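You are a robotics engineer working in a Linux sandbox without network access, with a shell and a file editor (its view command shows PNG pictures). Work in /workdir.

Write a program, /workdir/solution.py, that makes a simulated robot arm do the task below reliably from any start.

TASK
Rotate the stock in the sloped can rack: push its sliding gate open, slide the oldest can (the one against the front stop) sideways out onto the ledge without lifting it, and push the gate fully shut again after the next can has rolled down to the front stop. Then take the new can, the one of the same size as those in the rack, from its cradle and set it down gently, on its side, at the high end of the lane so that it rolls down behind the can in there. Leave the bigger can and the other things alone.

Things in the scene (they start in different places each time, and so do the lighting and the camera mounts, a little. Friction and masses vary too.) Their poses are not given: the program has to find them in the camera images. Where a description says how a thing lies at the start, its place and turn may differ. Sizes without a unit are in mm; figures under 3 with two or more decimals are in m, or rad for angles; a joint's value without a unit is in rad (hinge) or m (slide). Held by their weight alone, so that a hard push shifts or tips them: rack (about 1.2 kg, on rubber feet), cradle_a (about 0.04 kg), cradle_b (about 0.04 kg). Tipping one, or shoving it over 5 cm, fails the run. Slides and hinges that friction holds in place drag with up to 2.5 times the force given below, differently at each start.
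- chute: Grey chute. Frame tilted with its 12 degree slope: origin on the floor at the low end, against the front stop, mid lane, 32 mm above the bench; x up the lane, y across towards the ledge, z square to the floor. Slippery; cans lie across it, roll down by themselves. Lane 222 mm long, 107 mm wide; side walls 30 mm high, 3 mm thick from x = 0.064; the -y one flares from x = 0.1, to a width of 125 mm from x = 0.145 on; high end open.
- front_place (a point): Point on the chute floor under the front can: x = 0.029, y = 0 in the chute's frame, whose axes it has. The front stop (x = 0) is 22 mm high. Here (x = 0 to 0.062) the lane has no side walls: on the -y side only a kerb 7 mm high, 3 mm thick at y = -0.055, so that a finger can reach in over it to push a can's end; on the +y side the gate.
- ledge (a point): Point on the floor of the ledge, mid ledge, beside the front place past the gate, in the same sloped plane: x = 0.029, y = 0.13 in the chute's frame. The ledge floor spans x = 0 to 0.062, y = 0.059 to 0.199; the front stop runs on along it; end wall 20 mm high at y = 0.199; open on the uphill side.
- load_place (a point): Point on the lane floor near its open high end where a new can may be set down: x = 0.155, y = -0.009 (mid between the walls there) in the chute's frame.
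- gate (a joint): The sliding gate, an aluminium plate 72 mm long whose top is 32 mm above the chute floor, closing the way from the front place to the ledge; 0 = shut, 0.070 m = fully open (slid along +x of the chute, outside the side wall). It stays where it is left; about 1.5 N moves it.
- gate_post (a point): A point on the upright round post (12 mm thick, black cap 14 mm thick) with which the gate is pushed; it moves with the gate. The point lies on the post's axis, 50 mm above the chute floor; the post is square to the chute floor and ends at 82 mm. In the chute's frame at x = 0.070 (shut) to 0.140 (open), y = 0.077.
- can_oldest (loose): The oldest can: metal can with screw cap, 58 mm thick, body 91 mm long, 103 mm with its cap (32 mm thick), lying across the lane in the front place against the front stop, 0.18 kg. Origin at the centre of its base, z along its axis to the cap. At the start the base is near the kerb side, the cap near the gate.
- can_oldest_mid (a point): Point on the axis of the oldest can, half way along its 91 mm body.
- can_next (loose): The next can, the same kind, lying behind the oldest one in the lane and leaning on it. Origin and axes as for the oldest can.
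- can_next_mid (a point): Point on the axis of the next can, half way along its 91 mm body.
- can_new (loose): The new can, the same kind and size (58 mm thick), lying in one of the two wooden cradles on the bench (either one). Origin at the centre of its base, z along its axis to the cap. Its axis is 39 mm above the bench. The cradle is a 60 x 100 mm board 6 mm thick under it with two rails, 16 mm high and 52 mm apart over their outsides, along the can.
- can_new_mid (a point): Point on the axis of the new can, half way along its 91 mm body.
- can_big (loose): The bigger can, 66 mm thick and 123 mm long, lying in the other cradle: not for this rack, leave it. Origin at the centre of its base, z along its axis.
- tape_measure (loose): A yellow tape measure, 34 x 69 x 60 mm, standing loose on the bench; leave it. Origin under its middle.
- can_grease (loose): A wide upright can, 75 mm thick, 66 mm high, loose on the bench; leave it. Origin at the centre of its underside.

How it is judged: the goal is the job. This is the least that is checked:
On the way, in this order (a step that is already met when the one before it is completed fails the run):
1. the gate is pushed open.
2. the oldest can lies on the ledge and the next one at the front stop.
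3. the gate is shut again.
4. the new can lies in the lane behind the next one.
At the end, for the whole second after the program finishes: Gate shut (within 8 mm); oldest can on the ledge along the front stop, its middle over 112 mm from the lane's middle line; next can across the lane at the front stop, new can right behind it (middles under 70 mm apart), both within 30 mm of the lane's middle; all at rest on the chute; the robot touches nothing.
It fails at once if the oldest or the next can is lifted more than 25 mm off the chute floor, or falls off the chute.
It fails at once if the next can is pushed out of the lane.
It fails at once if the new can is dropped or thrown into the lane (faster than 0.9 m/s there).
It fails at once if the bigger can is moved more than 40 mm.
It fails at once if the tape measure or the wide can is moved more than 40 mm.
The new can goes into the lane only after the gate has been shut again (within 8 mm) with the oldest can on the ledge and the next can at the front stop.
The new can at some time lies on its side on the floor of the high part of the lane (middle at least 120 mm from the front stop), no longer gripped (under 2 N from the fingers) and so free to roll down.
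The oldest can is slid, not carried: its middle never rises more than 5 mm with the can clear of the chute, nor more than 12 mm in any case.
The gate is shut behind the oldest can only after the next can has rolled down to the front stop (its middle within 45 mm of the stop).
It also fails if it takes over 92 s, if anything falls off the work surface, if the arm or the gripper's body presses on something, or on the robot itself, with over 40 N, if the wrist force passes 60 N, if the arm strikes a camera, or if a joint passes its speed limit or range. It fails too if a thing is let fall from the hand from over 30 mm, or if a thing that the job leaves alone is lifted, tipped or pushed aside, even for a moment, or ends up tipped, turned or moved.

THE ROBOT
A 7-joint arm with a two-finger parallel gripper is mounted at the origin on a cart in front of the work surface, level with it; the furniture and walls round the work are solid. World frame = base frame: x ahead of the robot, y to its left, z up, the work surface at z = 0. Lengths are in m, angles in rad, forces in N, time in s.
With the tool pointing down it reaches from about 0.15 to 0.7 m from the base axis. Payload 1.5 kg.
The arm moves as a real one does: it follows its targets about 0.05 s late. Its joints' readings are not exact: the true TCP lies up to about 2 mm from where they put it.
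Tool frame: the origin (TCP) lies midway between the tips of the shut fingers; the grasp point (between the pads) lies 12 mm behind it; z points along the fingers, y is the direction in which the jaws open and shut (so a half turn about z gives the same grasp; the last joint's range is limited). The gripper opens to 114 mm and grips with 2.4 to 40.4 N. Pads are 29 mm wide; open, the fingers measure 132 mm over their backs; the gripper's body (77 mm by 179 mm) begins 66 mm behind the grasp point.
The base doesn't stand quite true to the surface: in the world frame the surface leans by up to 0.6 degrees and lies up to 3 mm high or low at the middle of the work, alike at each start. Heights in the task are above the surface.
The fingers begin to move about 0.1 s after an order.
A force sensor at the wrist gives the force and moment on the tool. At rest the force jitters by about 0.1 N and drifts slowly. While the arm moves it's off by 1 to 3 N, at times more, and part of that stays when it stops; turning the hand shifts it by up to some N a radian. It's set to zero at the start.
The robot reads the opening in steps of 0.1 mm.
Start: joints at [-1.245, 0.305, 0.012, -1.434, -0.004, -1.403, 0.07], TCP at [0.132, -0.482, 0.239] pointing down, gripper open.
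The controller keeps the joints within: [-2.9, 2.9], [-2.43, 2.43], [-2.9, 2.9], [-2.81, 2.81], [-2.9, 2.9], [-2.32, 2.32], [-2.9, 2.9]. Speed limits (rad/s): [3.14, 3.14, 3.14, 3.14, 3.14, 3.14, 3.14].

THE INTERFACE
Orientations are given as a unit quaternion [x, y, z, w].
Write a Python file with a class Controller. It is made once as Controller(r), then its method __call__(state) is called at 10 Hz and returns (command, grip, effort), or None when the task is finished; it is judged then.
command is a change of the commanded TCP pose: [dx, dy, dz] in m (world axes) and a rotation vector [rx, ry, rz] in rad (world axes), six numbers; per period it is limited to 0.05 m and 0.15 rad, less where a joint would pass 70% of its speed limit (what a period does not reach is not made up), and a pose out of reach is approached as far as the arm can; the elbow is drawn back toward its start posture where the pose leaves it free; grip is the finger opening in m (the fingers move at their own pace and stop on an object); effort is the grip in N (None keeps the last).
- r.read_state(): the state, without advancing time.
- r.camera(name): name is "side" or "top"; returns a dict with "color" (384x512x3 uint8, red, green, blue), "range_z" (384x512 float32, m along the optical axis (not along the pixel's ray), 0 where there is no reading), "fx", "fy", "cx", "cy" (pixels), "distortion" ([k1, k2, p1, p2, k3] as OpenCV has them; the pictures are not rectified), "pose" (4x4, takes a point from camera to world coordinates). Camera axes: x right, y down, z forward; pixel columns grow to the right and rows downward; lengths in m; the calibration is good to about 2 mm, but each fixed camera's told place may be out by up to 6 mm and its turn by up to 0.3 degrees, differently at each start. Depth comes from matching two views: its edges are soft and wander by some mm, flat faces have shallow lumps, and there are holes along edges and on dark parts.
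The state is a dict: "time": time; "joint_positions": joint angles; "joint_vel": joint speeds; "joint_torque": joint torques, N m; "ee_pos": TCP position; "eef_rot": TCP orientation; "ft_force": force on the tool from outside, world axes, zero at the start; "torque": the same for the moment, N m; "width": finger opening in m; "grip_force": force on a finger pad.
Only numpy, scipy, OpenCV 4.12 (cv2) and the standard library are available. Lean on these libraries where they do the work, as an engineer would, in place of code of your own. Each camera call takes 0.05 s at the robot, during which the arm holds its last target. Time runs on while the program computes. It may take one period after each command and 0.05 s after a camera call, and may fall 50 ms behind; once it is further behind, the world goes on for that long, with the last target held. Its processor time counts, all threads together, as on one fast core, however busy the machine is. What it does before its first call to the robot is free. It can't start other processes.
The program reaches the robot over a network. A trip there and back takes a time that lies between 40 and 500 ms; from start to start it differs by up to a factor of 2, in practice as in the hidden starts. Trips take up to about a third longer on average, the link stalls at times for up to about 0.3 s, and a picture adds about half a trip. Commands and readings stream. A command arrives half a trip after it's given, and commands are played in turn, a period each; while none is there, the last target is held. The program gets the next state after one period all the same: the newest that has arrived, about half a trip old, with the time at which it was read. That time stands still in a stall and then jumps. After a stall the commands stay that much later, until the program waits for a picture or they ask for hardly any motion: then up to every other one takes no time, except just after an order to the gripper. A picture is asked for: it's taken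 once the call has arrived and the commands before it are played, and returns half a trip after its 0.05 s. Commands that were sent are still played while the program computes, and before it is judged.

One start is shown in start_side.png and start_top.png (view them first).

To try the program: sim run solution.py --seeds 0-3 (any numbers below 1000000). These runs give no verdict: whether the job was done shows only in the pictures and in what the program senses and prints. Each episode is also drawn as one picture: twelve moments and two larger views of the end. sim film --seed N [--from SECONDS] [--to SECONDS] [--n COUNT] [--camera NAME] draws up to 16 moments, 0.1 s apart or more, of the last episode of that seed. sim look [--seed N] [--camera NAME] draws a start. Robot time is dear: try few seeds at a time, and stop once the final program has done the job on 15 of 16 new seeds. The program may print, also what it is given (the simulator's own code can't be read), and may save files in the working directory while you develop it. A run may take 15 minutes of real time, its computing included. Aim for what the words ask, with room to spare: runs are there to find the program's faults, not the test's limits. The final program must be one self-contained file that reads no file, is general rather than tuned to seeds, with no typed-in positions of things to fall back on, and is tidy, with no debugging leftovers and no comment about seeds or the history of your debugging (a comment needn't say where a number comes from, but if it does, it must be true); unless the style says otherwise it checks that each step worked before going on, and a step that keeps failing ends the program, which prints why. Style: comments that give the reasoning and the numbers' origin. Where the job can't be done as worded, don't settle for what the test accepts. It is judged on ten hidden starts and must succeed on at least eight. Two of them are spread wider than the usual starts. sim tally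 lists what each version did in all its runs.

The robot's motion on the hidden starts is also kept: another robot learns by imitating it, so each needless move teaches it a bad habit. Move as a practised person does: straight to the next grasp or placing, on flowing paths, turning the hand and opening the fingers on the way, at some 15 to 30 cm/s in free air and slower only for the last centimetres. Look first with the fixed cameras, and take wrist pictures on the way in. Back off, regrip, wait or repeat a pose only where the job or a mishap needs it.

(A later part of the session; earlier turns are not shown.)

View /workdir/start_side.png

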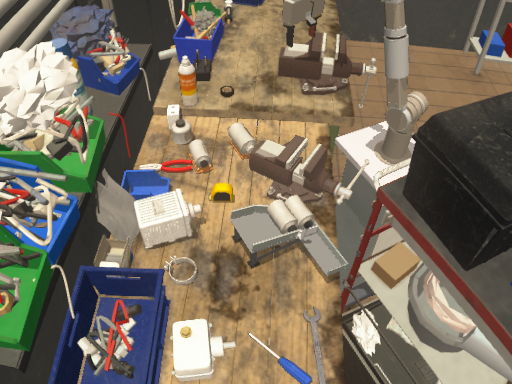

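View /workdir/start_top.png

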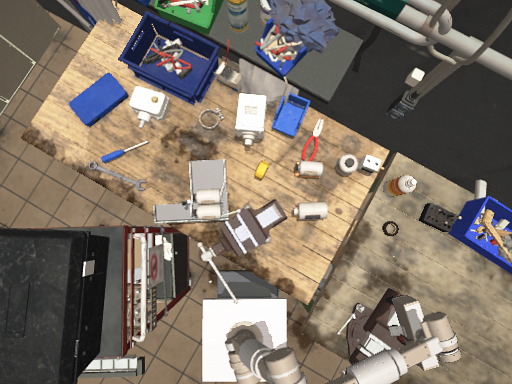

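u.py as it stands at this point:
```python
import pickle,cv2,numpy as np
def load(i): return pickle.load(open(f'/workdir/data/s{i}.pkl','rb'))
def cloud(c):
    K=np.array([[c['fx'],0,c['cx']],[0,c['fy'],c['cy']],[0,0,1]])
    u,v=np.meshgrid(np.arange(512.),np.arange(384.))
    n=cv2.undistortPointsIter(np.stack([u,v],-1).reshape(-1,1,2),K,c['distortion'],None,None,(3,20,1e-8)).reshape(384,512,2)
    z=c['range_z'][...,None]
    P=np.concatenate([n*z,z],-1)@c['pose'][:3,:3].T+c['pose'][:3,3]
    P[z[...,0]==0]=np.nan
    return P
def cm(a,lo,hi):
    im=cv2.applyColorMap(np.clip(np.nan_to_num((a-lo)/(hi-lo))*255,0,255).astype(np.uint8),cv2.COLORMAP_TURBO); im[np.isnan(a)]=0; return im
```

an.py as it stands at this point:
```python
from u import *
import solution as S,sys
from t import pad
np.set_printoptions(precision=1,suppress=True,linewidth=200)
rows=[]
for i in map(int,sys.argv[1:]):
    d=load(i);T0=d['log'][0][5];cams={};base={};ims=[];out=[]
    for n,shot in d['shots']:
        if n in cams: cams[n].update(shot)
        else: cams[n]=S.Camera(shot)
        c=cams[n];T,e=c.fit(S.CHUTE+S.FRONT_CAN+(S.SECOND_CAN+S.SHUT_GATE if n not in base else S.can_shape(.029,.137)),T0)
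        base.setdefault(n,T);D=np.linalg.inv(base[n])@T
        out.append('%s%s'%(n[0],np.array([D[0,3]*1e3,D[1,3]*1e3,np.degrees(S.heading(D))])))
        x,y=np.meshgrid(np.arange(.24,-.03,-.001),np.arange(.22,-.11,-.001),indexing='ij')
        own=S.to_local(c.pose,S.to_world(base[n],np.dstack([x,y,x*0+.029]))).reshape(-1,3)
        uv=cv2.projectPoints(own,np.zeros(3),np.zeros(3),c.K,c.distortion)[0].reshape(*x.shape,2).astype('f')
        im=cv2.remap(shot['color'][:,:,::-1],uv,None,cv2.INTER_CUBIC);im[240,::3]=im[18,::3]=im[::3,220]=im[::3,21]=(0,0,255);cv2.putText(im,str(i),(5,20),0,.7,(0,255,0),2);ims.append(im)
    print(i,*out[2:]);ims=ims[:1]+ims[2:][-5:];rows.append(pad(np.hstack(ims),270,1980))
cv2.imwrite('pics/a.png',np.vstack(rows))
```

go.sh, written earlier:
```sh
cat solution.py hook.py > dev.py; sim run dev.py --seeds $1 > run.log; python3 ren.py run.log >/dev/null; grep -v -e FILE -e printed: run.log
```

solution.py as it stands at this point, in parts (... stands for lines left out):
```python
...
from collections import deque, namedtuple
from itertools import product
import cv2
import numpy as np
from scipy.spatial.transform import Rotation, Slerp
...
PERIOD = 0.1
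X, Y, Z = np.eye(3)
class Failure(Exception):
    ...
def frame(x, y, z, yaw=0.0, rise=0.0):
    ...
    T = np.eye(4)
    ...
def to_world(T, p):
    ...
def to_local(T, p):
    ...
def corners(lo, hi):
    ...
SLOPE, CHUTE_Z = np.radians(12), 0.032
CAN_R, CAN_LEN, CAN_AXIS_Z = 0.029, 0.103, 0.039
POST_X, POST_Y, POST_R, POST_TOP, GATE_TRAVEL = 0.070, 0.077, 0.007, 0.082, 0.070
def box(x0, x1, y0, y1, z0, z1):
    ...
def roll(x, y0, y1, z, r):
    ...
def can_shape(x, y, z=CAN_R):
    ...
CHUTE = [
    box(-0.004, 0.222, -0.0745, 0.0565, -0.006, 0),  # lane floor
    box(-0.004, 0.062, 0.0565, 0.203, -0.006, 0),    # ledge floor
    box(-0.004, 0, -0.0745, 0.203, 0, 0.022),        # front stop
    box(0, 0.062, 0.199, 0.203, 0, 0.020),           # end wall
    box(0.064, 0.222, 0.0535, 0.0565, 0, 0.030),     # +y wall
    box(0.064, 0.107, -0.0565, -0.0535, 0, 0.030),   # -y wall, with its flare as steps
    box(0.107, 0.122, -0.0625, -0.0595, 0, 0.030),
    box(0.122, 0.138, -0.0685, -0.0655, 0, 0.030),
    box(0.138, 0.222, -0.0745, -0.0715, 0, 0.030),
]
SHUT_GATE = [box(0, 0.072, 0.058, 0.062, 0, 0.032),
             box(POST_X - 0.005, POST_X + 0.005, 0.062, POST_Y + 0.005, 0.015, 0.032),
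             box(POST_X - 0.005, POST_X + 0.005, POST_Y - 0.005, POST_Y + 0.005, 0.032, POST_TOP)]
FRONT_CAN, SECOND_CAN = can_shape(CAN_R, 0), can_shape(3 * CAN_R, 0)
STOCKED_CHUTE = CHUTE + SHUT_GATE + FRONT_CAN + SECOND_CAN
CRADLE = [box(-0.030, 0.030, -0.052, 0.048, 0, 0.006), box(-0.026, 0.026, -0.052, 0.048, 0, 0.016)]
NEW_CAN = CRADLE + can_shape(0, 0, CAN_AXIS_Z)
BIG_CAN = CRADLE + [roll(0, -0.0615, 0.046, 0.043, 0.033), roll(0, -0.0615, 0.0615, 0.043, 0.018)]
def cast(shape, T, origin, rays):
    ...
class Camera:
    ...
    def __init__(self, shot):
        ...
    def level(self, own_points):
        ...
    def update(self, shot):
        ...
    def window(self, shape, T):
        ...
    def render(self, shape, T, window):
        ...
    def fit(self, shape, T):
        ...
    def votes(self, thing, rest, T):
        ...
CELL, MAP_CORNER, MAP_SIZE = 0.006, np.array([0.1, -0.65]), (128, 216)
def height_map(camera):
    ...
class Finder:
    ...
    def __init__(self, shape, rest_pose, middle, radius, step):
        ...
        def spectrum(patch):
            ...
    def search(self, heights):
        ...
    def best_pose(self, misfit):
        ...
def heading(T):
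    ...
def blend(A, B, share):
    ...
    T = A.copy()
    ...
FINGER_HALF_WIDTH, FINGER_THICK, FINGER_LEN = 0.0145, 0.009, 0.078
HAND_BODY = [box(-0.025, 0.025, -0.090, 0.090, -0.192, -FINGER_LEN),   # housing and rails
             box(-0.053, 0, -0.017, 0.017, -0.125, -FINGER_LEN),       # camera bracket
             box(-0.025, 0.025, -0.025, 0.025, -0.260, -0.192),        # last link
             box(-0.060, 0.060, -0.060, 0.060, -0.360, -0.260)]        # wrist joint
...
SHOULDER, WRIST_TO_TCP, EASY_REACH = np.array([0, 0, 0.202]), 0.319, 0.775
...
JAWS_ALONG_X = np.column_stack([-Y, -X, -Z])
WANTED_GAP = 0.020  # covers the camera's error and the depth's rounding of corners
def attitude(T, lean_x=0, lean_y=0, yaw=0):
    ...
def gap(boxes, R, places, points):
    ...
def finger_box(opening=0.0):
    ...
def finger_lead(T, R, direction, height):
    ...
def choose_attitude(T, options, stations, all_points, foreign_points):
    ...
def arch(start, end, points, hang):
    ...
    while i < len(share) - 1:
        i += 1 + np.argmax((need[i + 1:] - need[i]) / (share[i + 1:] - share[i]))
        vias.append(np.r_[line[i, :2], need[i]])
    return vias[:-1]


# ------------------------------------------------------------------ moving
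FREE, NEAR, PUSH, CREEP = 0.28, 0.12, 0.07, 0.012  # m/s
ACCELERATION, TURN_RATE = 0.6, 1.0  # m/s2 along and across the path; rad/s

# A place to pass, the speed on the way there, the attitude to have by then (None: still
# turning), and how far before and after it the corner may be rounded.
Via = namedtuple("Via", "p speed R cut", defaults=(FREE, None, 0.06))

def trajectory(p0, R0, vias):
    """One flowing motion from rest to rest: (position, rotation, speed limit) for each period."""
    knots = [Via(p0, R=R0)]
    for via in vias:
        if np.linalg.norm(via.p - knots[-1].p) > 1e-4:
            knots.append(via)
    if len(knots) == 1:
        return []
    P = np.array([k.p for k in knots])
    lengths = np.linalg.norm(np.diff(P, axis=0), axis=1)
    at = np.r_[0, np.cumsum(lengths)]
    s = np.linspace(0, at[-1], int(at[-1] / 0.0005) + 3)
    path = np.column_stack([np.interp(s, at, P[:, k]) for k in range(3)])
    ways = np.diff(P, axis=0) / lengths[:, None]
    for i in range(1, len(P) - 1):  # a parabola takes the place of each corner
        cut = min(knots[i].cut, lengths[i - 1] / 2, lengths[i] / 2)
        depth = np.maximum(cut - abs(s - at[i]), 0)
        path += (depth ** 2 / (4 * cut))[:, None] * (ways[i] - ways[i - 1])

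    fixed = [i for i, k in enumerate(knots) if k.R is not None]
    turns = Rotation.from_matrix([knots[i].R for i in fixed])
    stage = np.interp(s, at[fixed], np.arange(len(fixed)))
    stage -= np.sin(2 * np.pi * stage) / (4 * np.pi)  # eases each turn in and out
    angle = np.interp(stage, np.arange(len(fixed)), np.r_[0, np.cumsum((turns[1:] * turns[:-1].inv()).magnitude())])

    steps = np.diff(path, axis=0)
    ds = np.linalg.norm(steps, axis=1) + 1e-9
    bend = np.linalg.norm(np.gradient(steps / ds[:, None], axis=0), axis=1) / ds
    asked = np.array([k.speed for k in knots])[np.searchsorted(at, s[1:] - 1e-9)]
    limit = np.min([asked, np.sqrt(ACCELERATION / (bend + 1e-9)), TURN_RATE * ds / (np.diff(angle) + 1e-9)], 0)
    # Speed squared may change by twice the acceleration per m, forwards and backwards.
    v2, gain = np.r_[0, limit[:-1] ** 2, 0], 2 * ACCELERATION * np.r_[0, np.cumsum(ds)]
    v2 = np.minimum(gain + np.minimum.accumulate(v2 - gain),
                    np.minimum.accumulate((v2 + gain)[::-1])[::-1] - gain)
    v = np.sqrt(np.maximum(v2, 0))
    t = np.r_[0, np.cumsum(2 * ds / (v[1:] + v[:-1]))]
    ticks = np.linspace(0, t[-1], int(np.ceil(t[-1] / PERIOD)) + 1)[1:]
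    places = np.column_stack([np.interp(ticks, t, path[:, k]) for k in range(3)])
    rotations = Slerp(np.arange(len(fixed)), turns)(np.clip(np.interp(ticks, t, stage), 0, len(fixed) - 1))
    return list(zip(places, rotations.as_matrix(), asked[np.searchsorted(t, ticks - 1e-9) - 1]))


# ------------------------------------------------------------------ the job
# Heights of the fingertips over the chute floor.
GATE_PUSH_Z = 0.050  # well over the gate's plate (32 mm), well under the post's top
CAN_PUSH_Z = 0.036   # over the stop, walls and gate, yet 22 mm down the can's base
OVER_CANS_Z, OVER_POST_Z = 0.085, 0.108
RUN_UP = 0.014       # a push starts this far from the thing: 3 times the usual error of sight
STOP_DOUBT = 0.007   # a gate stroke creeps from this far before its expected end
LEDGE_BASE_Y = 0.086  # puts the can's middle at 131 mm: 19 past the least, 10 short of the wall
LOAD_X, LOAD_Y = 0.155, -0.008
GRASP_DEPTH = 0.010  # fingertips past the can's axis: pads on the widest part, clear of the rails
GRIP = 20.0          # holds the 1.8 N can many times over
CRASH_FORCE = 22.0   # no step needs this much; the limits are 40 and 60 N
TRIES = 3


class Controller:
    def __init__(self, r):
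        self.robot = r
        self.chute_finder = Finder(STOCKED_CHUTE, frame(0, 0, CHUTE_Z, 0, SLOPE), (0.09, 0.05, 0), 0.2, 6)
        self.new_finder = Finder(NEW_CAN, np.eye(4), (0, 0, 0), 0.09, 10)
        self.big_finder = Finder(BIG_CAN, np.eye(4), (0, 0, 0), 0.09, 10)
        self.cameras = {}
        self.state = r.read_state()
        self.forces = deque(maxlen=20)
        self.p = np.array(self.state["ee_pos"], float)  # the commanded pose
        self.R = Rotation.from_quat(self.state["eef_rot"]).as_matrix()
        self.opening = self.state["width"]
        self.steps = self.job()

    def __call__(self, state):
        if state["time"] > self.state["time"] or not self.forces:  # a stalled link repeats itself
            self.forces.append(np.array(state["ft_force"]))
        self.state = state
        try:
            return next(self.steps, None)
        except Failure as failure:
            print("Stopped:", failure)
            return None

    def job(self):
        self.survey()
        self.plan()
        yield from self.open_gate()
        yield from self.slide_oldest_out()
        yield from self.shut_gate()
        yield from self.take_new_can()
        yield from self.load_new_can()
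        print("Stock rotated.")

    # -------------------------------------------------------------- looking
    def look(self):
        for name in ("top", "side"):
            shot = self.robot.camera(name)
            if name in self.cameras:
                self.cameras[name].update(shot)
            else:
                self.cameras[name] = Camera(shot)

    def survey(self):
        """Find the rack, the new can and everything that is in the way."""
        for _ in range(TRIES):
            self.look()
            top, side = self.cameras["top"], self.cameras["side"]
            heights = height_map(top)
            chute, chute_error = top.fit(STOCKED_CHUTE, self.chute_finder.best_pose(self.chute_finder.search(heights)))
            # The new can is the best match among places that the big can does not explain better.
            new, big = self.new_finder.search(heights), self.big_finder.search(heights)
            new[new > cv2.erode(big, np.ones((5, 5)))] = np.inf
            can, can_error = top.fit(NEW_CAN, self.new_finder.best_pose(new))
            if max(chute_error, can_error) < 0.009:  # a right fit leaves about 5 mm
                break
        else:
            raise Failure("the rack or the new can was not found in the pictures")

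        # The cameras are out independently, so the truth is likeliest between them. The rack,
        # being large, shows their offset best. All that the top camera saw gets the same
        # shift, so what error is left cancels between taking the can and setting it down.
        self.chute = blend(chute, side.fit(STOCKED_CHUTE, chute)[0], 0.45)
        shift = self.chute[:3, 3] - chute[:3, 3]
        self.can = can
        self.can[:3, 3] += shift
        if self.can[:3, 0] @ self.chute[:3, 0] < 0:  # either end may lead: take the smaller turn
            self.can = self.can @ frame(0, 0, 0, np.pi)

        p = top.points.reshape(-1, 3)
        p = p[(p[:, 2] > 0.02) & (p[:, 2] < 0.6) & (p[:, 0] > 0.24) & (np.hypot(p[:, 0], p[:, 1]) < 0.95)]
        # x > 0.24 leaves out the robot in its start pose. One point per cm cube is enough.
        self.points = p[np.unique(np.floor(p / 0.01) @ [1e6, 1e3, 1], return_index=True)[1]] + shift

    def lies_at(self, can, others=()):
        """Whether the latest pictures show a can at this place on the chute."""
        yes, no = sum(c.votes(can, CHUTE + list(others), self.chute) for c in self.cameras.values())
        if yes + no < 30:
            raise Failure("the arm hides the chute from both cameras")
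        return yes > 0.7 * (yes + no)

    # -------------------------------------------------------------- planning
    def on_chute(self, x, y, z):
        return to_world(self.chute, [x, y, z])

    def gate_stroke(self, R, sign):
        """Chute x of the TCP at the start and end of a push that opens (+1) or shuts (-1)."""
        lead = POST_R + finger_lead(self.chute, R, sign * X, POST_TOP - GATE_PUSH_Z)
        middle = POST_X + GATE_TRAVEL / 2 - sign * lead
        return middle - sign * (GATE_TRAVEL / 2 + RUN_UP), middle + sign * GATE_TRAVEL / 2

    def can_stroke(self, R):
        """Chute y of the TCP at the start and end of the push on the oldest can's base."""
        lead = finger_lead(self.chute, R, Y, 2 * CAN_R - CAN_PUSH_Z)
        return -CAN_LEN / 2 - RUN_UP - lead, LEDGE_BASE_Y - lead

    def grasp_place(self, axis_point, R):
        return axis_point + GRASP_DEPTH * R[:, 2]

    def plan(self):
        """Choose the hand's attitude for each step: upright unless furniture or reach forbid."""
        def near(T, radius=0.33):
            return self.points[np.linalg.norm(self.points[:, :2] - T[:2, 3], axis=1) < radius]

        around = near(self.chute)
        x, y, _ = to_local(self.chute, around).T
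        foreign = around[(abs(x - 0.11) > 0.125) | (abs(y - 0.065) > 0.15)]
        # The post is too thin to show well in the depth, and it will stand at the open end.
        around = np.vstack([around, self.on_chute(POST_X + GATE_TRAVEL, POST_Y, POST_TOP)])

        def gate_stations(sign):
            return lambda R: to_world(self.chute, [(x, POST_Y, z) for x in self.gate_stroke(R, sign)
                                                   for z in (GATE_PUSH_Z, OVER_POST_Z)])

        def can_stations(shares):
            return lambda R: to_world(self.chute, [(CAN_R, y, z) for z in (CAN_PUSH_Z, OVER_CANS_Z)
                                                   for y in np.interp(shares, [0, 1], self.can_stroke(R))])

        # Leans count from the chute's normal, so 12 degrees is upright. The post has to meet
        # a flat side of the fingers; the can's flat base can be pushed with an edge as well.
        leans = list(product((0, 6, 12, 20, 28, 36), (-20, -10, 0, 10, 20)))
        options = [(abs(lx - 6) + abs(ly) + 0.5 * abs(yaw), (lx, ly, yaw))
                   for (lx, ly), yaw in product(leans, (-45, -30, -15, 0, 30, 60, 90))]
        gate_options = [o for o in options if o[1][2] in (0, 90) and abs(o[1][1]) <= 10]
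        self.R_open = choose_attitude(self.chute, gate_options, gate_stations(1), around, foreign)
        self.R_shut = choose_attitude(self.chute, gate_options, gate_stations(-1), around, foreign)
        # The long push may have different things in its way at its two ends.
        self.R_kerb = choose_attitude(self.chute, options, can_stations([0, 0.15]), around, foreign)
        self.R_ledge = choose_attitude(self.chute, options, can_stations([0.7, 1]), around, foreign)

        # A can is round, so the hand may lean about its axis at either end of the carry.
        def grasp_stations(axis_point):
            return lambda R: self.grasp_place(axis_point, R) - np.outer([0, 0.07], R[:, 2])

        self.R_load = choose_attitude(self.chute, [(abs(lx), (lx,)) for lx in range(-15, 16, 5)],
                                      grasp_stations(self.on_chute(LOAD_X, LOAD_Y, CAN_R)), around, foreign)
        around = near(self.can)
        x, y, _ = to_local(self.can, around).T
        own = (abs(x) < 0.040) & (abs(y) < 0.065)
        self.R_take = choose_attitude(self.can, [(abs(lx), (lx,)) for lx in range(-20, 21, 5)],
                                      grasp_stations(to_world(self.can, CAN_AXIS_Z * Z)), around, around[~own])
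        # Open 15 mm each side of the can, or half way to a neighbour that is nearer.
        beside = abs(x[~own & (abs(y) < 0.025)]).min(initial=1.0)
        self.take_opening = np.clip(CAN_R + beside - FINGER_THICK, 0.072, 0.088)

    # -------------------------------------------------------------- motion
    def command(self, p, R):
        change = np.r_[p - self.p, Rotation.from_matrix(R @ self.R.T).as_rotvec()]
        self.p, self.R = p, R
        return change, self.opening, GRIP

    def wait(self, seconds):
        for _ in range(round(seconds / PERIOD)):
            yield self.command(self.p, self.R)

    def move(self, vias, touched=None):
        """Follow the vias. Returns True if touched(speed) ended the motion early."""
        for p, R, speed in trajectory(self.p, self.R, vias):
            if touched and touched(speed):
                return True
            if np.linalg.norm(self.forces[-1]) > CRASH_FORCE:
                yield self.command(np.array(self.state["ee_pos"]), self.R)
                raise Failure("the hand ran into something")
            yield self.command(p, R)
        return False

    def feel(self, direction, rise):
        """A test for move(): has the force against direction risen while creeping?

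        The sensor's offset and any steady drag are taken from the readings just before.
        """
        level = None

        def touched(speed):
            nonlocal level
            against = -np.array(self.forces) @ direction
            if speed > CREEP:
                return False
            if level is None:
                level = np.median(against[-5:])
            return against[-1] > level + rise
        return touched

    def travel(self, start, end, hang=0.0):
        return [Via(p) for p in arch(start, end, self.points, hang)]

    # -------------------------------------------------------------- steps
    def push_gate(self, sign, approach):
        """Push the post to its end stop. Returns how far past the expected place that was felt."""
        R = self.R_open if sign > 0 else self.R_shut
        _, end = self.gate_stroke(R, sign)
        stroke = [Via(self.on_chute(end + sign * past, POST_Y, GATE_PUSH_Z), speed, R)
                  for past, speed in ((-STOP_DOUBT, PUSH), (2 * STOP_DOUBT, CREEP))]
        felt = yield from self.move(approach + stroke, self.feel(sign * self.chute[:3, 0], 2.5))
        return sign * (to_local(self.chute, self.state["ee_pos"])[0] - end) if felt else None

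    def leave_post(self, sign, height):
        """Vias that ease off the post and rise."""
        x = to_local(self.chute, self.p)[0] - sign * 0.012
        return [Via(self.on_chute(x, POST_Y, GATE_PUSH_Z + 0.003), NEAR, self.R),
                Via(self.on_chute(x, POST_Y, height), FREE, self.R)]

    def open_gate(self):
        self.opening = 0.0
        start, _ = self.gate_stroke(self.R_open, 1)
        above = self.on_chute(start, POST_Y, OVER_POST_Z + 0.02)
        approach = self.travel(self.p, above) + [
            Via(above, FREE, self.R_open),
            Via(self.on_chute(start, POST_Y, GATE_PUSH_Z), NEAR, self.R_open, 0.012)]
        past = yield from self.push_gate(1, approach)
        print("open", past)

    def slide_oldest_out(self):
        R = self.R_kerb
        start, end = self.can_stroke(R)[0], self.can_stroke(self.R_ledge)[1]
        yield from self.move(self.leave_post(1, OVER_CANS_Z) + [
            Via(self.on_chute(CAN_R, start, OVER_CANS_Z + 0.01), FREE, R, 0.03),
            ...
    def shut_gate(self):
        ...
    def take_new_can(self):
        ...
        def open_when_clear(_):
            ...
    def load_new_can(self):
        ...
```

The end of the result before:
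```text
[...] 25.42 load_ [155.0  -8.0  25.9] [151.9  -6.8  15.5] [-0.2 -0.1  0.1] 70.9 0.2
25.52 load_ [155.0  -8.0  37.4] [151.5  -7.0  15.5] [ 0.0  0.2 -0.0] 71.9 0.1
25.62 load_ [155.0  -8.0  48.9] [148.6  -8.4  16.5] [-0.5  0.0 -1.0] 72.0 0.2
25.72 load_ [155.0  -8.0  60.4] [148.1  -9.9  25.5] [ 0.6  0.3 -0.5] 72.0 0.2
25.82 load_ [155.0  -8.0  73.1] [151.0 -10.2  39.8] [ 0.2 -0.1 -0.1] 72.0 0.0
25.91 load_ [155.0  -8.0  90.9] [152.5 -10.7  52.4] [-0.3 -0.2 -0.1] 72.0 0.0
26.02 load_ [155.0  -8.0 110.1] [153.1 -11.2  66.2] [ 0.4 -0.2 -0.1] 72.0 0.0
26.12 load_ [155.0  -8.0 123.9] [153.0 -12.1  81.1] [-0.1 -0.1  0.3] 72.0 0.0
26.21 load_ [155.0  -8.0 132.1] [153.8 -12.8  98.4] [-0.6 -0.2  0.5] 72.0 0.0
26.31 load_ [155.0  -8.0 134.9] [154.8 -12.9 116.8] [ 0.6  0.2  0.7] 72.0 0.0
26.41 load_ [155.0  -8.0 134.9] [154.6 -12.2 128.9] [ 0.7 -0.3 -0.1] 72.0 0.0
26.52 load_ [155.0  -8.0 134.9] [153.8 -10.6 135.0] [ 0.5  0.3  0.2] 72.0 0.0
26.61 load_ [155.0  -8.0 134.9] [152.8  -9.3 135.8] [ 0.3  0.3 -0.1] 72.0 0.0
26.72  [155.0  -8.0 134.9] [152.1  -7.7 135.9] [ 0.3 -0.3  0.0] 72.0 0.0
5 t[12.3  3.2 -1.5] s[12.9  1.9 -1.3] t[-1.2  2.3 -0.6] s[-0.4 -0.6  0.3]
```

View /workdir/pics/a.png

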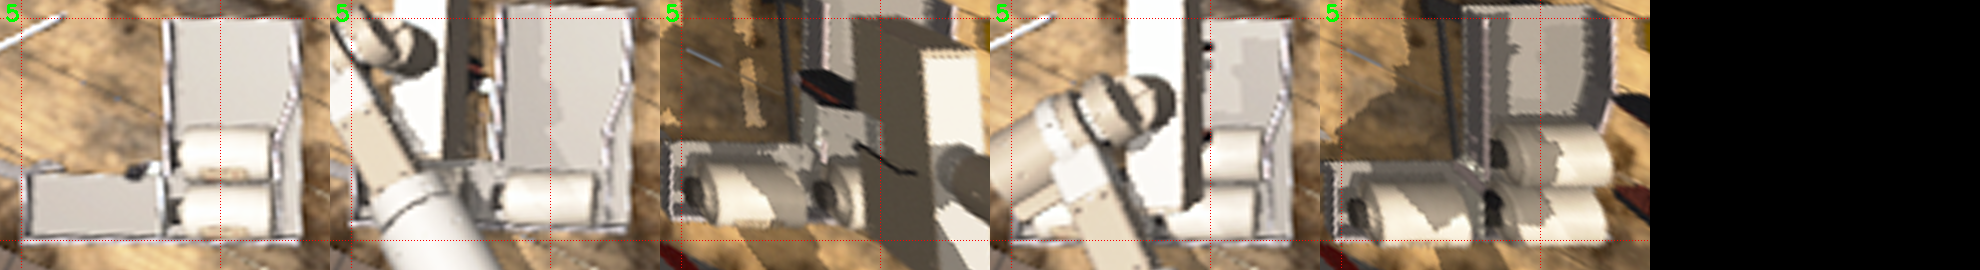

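```bash
cd /workdir; python3 - <<'E'
s=open('solution.py').read()
a=s.index("    def push_gate(");b=s.index("    def open_gate")
s=s[:a]+'''    def push_gate(self, sign, approach):
        """Push the post to its end stop. Returns how far past the expected place that was felt."""
        R = self.R_open if sign > 0 else self.R_shut
        _, end = self.gate_stroke(R, sign)
        stroke = [Via(self.on_chute(end + sign * past, POST_Y, z), speed, R, 0.002)
                  for past, z, speed in ((-STOP_DOUBT, GATE_END_Z + 0.006, PUSH), (STOP_DOUBT + 0.003, GATE_END_Z, CREEP))]
        drag = []

        def past_end():
            return sign * (to_local(self.chute, self.state["ee_pos"])[0] - end)

        def at_stop(_):
            pad = self.state["grip_force"]
            if past_end() < -STOP_DOUBT - 0.002:
                if past_end() > 0.01 - GATE_TRAVEL and pad > 0.1:
                    drag.append(pad)
                return False
            return bool(drag) and pad > np.median(drag) + 0.4

        felt = yield from self.move(approach + stroke, at_stop)
        print("drag", np.round(drag, 2))
        return past_end() if felt else None

    def leave_post(self, sign, height):
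        """Vias that ease off the post and rise."""
        x, _, z = to_local(self.chute, self.p) - sign * 0.014 * X
        return [Via(self.on_chute(x, POST_Y, z + 0.003), NEAR, self.R),
                Via(self.on_chute(x, POST_Y, height), FREE, self.R)]

'''+s[b:]
s=s.replace("GATE_PUSH_Z = 0.050 ","GATE_END_Z = 0.044\nGATE_PUSH_Z = 0.064 ")
s=s.replace("POST_TOP - GATE_PUSH_Z","POST_TOP - GATE_END_Z").replace("for z in (GATE_PUSH_Z, OVER_POST_Z)","for z in (GATE_END_Z, OVER_POST_Z)")
s=s.replace("0.28, 0.12, 0.07, 0.012","0.28, 0.12, 0.09, 0.012")
open('solution.py','w').write(s)
E
cat > gl.py <<'E'
from u import *
import sys
from solution import to_local
for i in sys.argv[1:]:
    d=load(int(i))
    for ph,nx in(('open_','slide'),('shut_','take_')):
        L=d['log'];k=[j for j,l in enumerate(L) if l[4][:5]==ph]
        if not k: continue
        k=k[-1]
        print(i,ph,' '.join('%s%.0f:%.2f/%.1f'%('|' if j==k+1 else '',to_local(L[j][5],L[j][0]['ee_pos'])[0]*1e3,L[j][0]['grip_force'],(L[j][0]['ft_force']@L[j][5][:3,:3])[2]) for j in range(k-22,min(k+8,len(L))) if L[j][0]['grip_force']>0))
E
bash go.sh 0-5; python3 gl.py 0 1 2 3 4 5; python3 an.py 0 1 2 3 4 5
```

View /workdir/pics/a.png

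```text
seed 0: ran (24.82 s, 0.07 s of it while the program computed)
  peaks (forces smoothed over 0.04 s; joint_speed as a share of its limit): {'wrist_N': 9.41, 'joint_speed': 0.32}
    drag [1.69 1.72 1.72 1.72 1.72 1.69 1.6 ]
    open -0.0036788595124330192
    ledge True front True second False
    drag [1.09 1.15 1.16 1.17 1.18 1.17]
    shut 0.004785036627835318
    width 0.057936
    load True -9.981783870942474e-05
    ledge True front True second True
    Stock rotated.
seed 1: ran (27.36 s, 0.07 s of it while the program computed)
  peaks (forces smoothed over 0.04 s; joint_speed as a share of its limit): {'wrist_N': 10.82, 'joint_speed': 0.49}
    drag [2.86 2.7  2.7  2.68 2.74 2.67 2.65 2.62 2.66]
    open -0.0003592348695180547
    ledge True front True second False
    drag [1.51 1.5  1.6  1.62 1.63 1.62 1.61]
    shut 0.0011402130650750436
    width 0.057732
    load True -0.0021485370868684116
    ledge True front True second True
    Stock rotated.
seed 2: ran (26.83 s, 0.05 s of it while the program computed)
  peaks (forces smoothed over 0.04 s; joint_speed as a share of its limit): {'wrist_N': 12.23, 'joint_speed': 0.35}
    drag [2.21 2.25 2.24 2.24 2.18 2.06]
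    open -0.003263454886422462
    ledge True front True second False
    drag [1.61 1.57 1.6  1.61 1.65 1.62]
    shut 0.0015501592596439406
    width 0.058854
    load False -0.0020080714700537435
    ledge True front True second True
    Stock rotated.
seed 3: ran (26.59 s, 0.06 s of it while the program computed)
  peaks (forces smoothed over 0.04 s; joint_speed as a share of its limit): {'wrist_N': 10.52, 'joint_speed': 0.37}
    drag [2.06 2.09 2.08 2.07 2.03 1.93 2.01]
    open -0.0023489362048302598
    ledge True front True second False
    drag [1.31 1.4  1.42 1.44 1.31 1.52]
    shut 0.003434147058043957
    width 0.057732
    load True -0.0009882076988704726
    ledge True front True second True
    Stock rotated.
seed 4: ran (25.34 s, 0.07 s of it while the program computed)
  peaks (forces smoothed over 0.04 s; joint_speed as a share of its limit): {'wrist_N': 10.88, 'joint_speed': 0.4}
    drag [1.41 1.41 1.41 1.4  1.36 1.26 1.32]
    open -0.0010295907736539989
    ledge True front True second False
    drag [0.86 0.87 0.89 0.9  0.9  0.85]
    shut 0.002015749071334491
    width 0.057732
    load True -0.0005498493901305623
    ledge True front True second True
    Stock rotated.
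seed 5: ran (26.62 s, 0.05 s of it while the program computed)
  peaks (forces smoothed over 0.04 s; joint_speed as a share of its limit): {'wrist_N': 10.16, 'joint_speed': 0.48}
    drag [2.57 2.56 2.62 2.62 2.61 2.59 2.58 2.57 2.6 ]
    open -0.0029456812937680987
    ledge True front True second False
    drag [1.63 1.62 1.64 1.66 1.66 1.58]
    shut 0.003854686788876724
    width 0.05814
    load True -0.0005391153893158871
    ledge True front True second True
    Stock rotated.
seed 0 drawn, picture: /workdir/pics/film_25_0.png
seed 1 drawn, picture: /workdir/pics/film_25_1.png
seed 2 drawn, picture: /workdir/pics/film_25_2.png
seed 3 drawn, picture: /workdir/pics/film_25_3.png
seed 4 drawn, picture: /workdir/pics/film_25_4.png
seed 5 drawn, picture: /workdir/pics/film_25_5.png
6 run
0 open_ 53:1.64/3.4 62:1.69/3.1 71:1.72/3.5 80:1.72/4.0 89:1.72/3.4 97:1.72/3.9 105:1.69/3.6 110:1.60/3.3 111:1.62/3.4 112:1.61/3.1 114:1.61/3.0 115:1.58/3.0 116:1.58/3.1 |116:2.58/4.9 116:3.50/6.6 116:3.32/7.4
0 shut_ 151:0.55/1.2 144:1.09/1.9 136:1.15/2.4 127:1.16/2.1 119:1.17/2.9 110:1.18/2.2 101:1.17/2.1 94:1.13/1.7 92:1.12/1.6 90:1.10/2.0 89:1.10/2.1 87:1.11/2.3 86:1.10/2.2 85:1.10/2.2 84:1.10/2.0 82:1.10/2.0 81:1.44/2.5 |81:1.71/2.7 81:2.21/2.6 81:2.05/-3.8 81:0.00/-0.6
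1 open_ 51:1.69/1.6 58:2.86/7.7 68:2.70/5.8 76:2.70/6.5 85:2.68/5.9 94:2.74/6.2 101:2.67/6.2 104:2.65/6.4 105:2.62/6.9 106:2.66/6.8 107:2.64/6.7 109:2.60/6.3 110:2.68/7.1 111:2.66/6.5 112:2.66/6.5 113:2.65/7.0 114:2.63/6.2 115:2.62/6.5 |116:3.09/7.5 116:3.96/9.4 116:3.07/7.6
1 shut_ 154:1.74/0.3 145:1.51/3.4 138:1.50/3.7 130:1.60/3.8 122:1.62/2.9 114:1.63/3.1 105:1.62/2.9 97:1.61/3.2 94:1.58/3.0 92:1.58/3.1 90:1.58/2.9 88:1.59/2.1 86:1.58/1.4 85:1.58/1.1 |85:2.32/1.4 85:2.68/0.8 84:2.25/-4.2 84:0.34/0.5
2 open_ 56:1.59/1.7 58:2.46/4.4 69:2.21/4.0 78:2.25/3.8 87:2.24/3.7 96:2.24/4.7 104:2.18/4.7 111:2.06/4.4 111:2.13/4.4 113:2.18/4.8 114:2.16/4.9 115:2.15/4.7 116:2.14/4.8 117:2.43/5.5 |117:3.50/7.7 117:4.32/9.4 118:3.86/8.6 120:2.75/6.0 120:0.44/0.0
2 shut_ 154:1.63/1.6 147:1.50/3.0 139:1.61/2.5 130:1.57/3.1 121:1.60/2.8 113:1.61/2.4 104:1.65/3.2 97:1.62/2.9 93:1.56/2.6 91:1.55/2.7 89:1.56/2.4 88:1.55/2.9 86:1.56/2.5 85:1.55/2.6 84:2.01/2.8 |84:2.67/3.1 84:3.26/3.2 84:2.97/-1.0 84:0.53/-0.2
3 open_ 54:2.29/4.7 66:2.06/4.1 76:2.09/4.6 84:2.08/4.5 93:2.07/4.3 102:2.03/3.8 109:1.93/3.9 111:2.01/4.4 112:2.00/4.7 113:1.98/4.4 115:1.99/4.6 116:2.00/4.7 117:1.96/4.3 118:2.25/5.2 |118:3.13/7.1 118:3.68/8.3 118:2.94/7.0
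3 shut_ 152:1.43/0.9 143:1.31/2.1 136:1.40/2.9 128:1.42/2.0 119:1.44/2.9 110:1.31/3.2 102:1.52/2.2 94:1.46/2.4 91:1.38/2.3 90:1.38/2.7 89:1.39/1.9 87:1.39/2.8 86:1.39/3.6 85:1.39/2.5 83:1.39/2.8 83:1.54/3.2 |83:1.99/3.6 82:2.76/3.3 82:2.63/-2.7 83:0.24/-1.2
4 open_ 52:1.67/0.2 60:1.43/2.7 69:1.41/3.1 78:1.41/4.1 86:1.41/3.3 95:1.40/2.6 104:1.36/2.8 110:1.26/2.5 111:1.32/3.2 112:1.34/3.3 113:1.31/2.7 115:1.34/3.1 116:1.33/3.5 117:1.31/3.1 118:1.30/2.8 |119:1.90/4.1 119:2.92/6.0 119:3.80/7.8 119:3.73/8.3 119:0.72/1.5
4 shut_ 152:0.96/-0.9 149:1.01/0.5 139:0.86/1.4 131:0.87/1.4 123:0.89/1.3 113:0.90/2.0 105:0.90/2.2 96:0.85/0.9 91:0.77/1.2 90:0.83/1.9 89:0.83/1.5 88:0.82/1.6 86:0.82/1.4 85:0.82/1.5 84:1.06/1.8 |84:1.39/2.1 84:1.79/2.7 84:2.26/1.4 84:1.22/-2.6
5 open_ 48:1.46/1.8 53:2.73/5.0 63:2.57/4.7 72:2.56/5.1 80:2.62/5.9 90:2.62/5.8 98:2.61/5.2 103:2.59/5.5 105:2.58/6.0 106:2.57/5.7 107:2.60/6.3 108:2.59/6.4 109:2.58/6.0 110:2.54/5.7 112:2.60/6.1 113:2.58/6.1 |113:3.03/6.8 113:3.90/8.2 113:3.48/8.4 112:0.00/-0.6
5 shut_ 152:1.54/1.2 146:1.62/1.9 138:1.63/2.4 130:1.62/2.3 122:1.64/2.6 113:1.66/2.4 105:1.66/2.6 96:1.58/2.6 93:1.60/2.6 92:1.60/2.6 90:1.59/2.4 89:1.61/2.5 87:1.60/2.5 85:1.59/2.3 84:1.59/1.9 82:1.59/2.2 |82:2.16/2.3 82:2.73/1.6 82:1.80/-3.4 81:0.27/0.2
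0 t[-0.1  1.  -0.4] s[0.4 1.3 0.3] t[-0.6 -0.1 -0.7] s[-0.5  0.6 -0.1]
1 t[-1.   2.6 -0. ] s[-1.   5.  -0.9] t[-0.3  1.4  0.3] s[0.4 1.9 0.2]
2 t[ 2.2  3.7 -1.2] s[ 1.7  2.8 -0.8] t[ 1.3  2.3 -1.1] s[ 2.3  0.5 -0. ]
3 t[-1.  4. -1.] s[-0.4  3.3 -0.9] t[0.1 1.3 0.1] s[-0.3  2.5 -0.7]
4 t[ 0.8  3.6 -0.5] s[-0.   1.5 -0.2] t[-0.5  2.1 -0.5] s[ 0.6  0.2 -0.1]
5 t[-1.1  0.3  0. ] s[0.2 0.8 0.3] t[-1.8  2.7 -0.9] s[-0.1  0.8  0.2]
```

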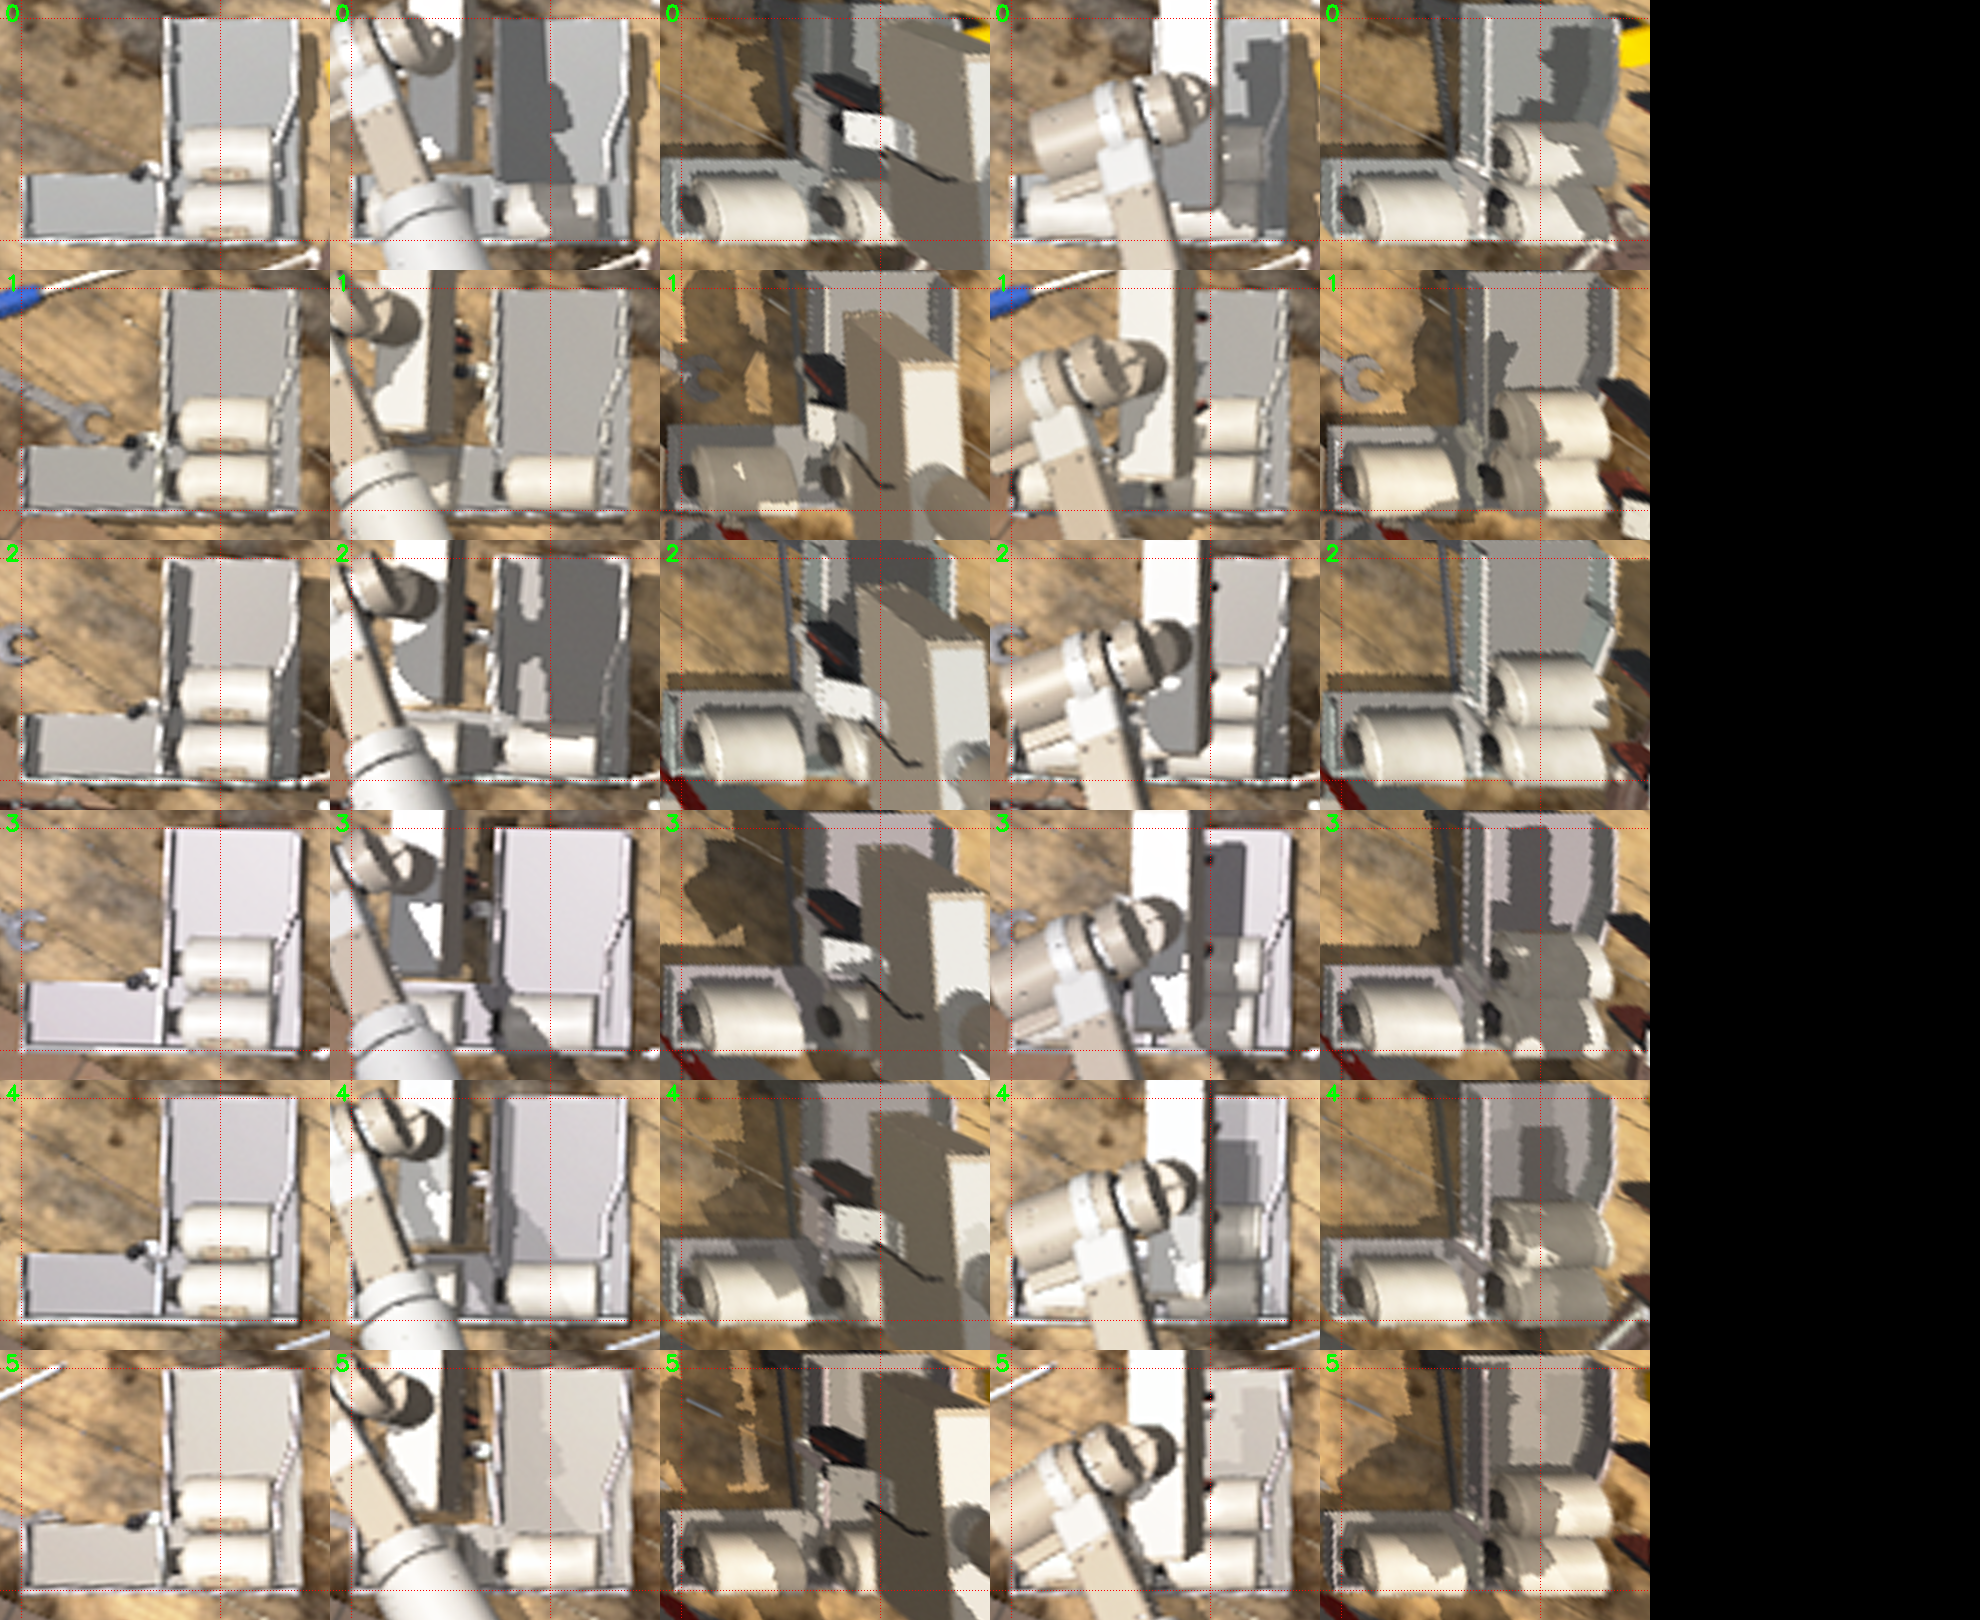

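```bash
cd /workdir; cat > q.py <<'E'
from u import *
from scipy.spatial.transform import Rotation as Ro
for i in range(6):
    L=load(i)['log'];o=[]
    for ph in('open_','slide','shut_','take_','load_'):
        e=[]
        for st,*_ in [l for l in L if l[4][:5]==ph]:
            R=Ro.from_quat(st['eef_rot']).as_matrix();p=st['ee_pos'];w=p-.319*R[:,2]
            j=np.degrees(np.arctan2(R[1,1],R[0,1]))%360;q=np.degrees(st['joint_positions'][6])
            e.append((q,np.degrees(np.arctan2(p[1],p[0]))-j+274-q,np.degrees(np.arctan2(w[1],w[0]))-j+274-q))
        e=np.array(e);k=e[:,0].argmax();o.append('%.0f(%.0f %.0f)'%tuple(e[k]))
    print(i,o,np.round(np.abs([l[0]['joint_positions'] for l in L]).max(0),2))
E
python3 q.py
```

```text
0 ['128(-11 -10)', '146(1 1)', '121(-5 -4)', '118(-3 -2)', '110(-4 -3)'] [1.25 0.9  0.48 1.9  0.24 1.41 2.55]
1 ['121(-1 -6)', '114(2 -2)', '122(-3 -2)', '122(-3 -2)', '116(-5 -4)'] [1.25 0.87 0.53 1.86 0.26 1.47 2.13]
2 ['117(1 -4)', '132(1 1)', '119(-3 -2)', '119(-3 -2)', '113(-6 -5)'] [1.25 0.67 0.54 1.89 0.17 1.4  2.31]
3 ['122(-1 -5)', '139(-1 -0)', '123(-3 -2)', '123(-3 -2)', '116(-6 -4)'] [1.25 0.76 0.54 1.88 0.17 1.4  2.42]
4 ['130(-12 -11)', '122(-7 -6)', '121(-4 -3)', '119(-3 -2)', '110(-4 -2)'] [1.25 0.72 0.53 1.94 0.26 1.49 2.27]
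5 ['138(-9 -9)', '129(-4 -4)', '129(-3 -2)', '129(-3 -2)', '122(-5 -3)'] [1.25 0.84 0.52 1.92 0.23 1.45 2.41]
```

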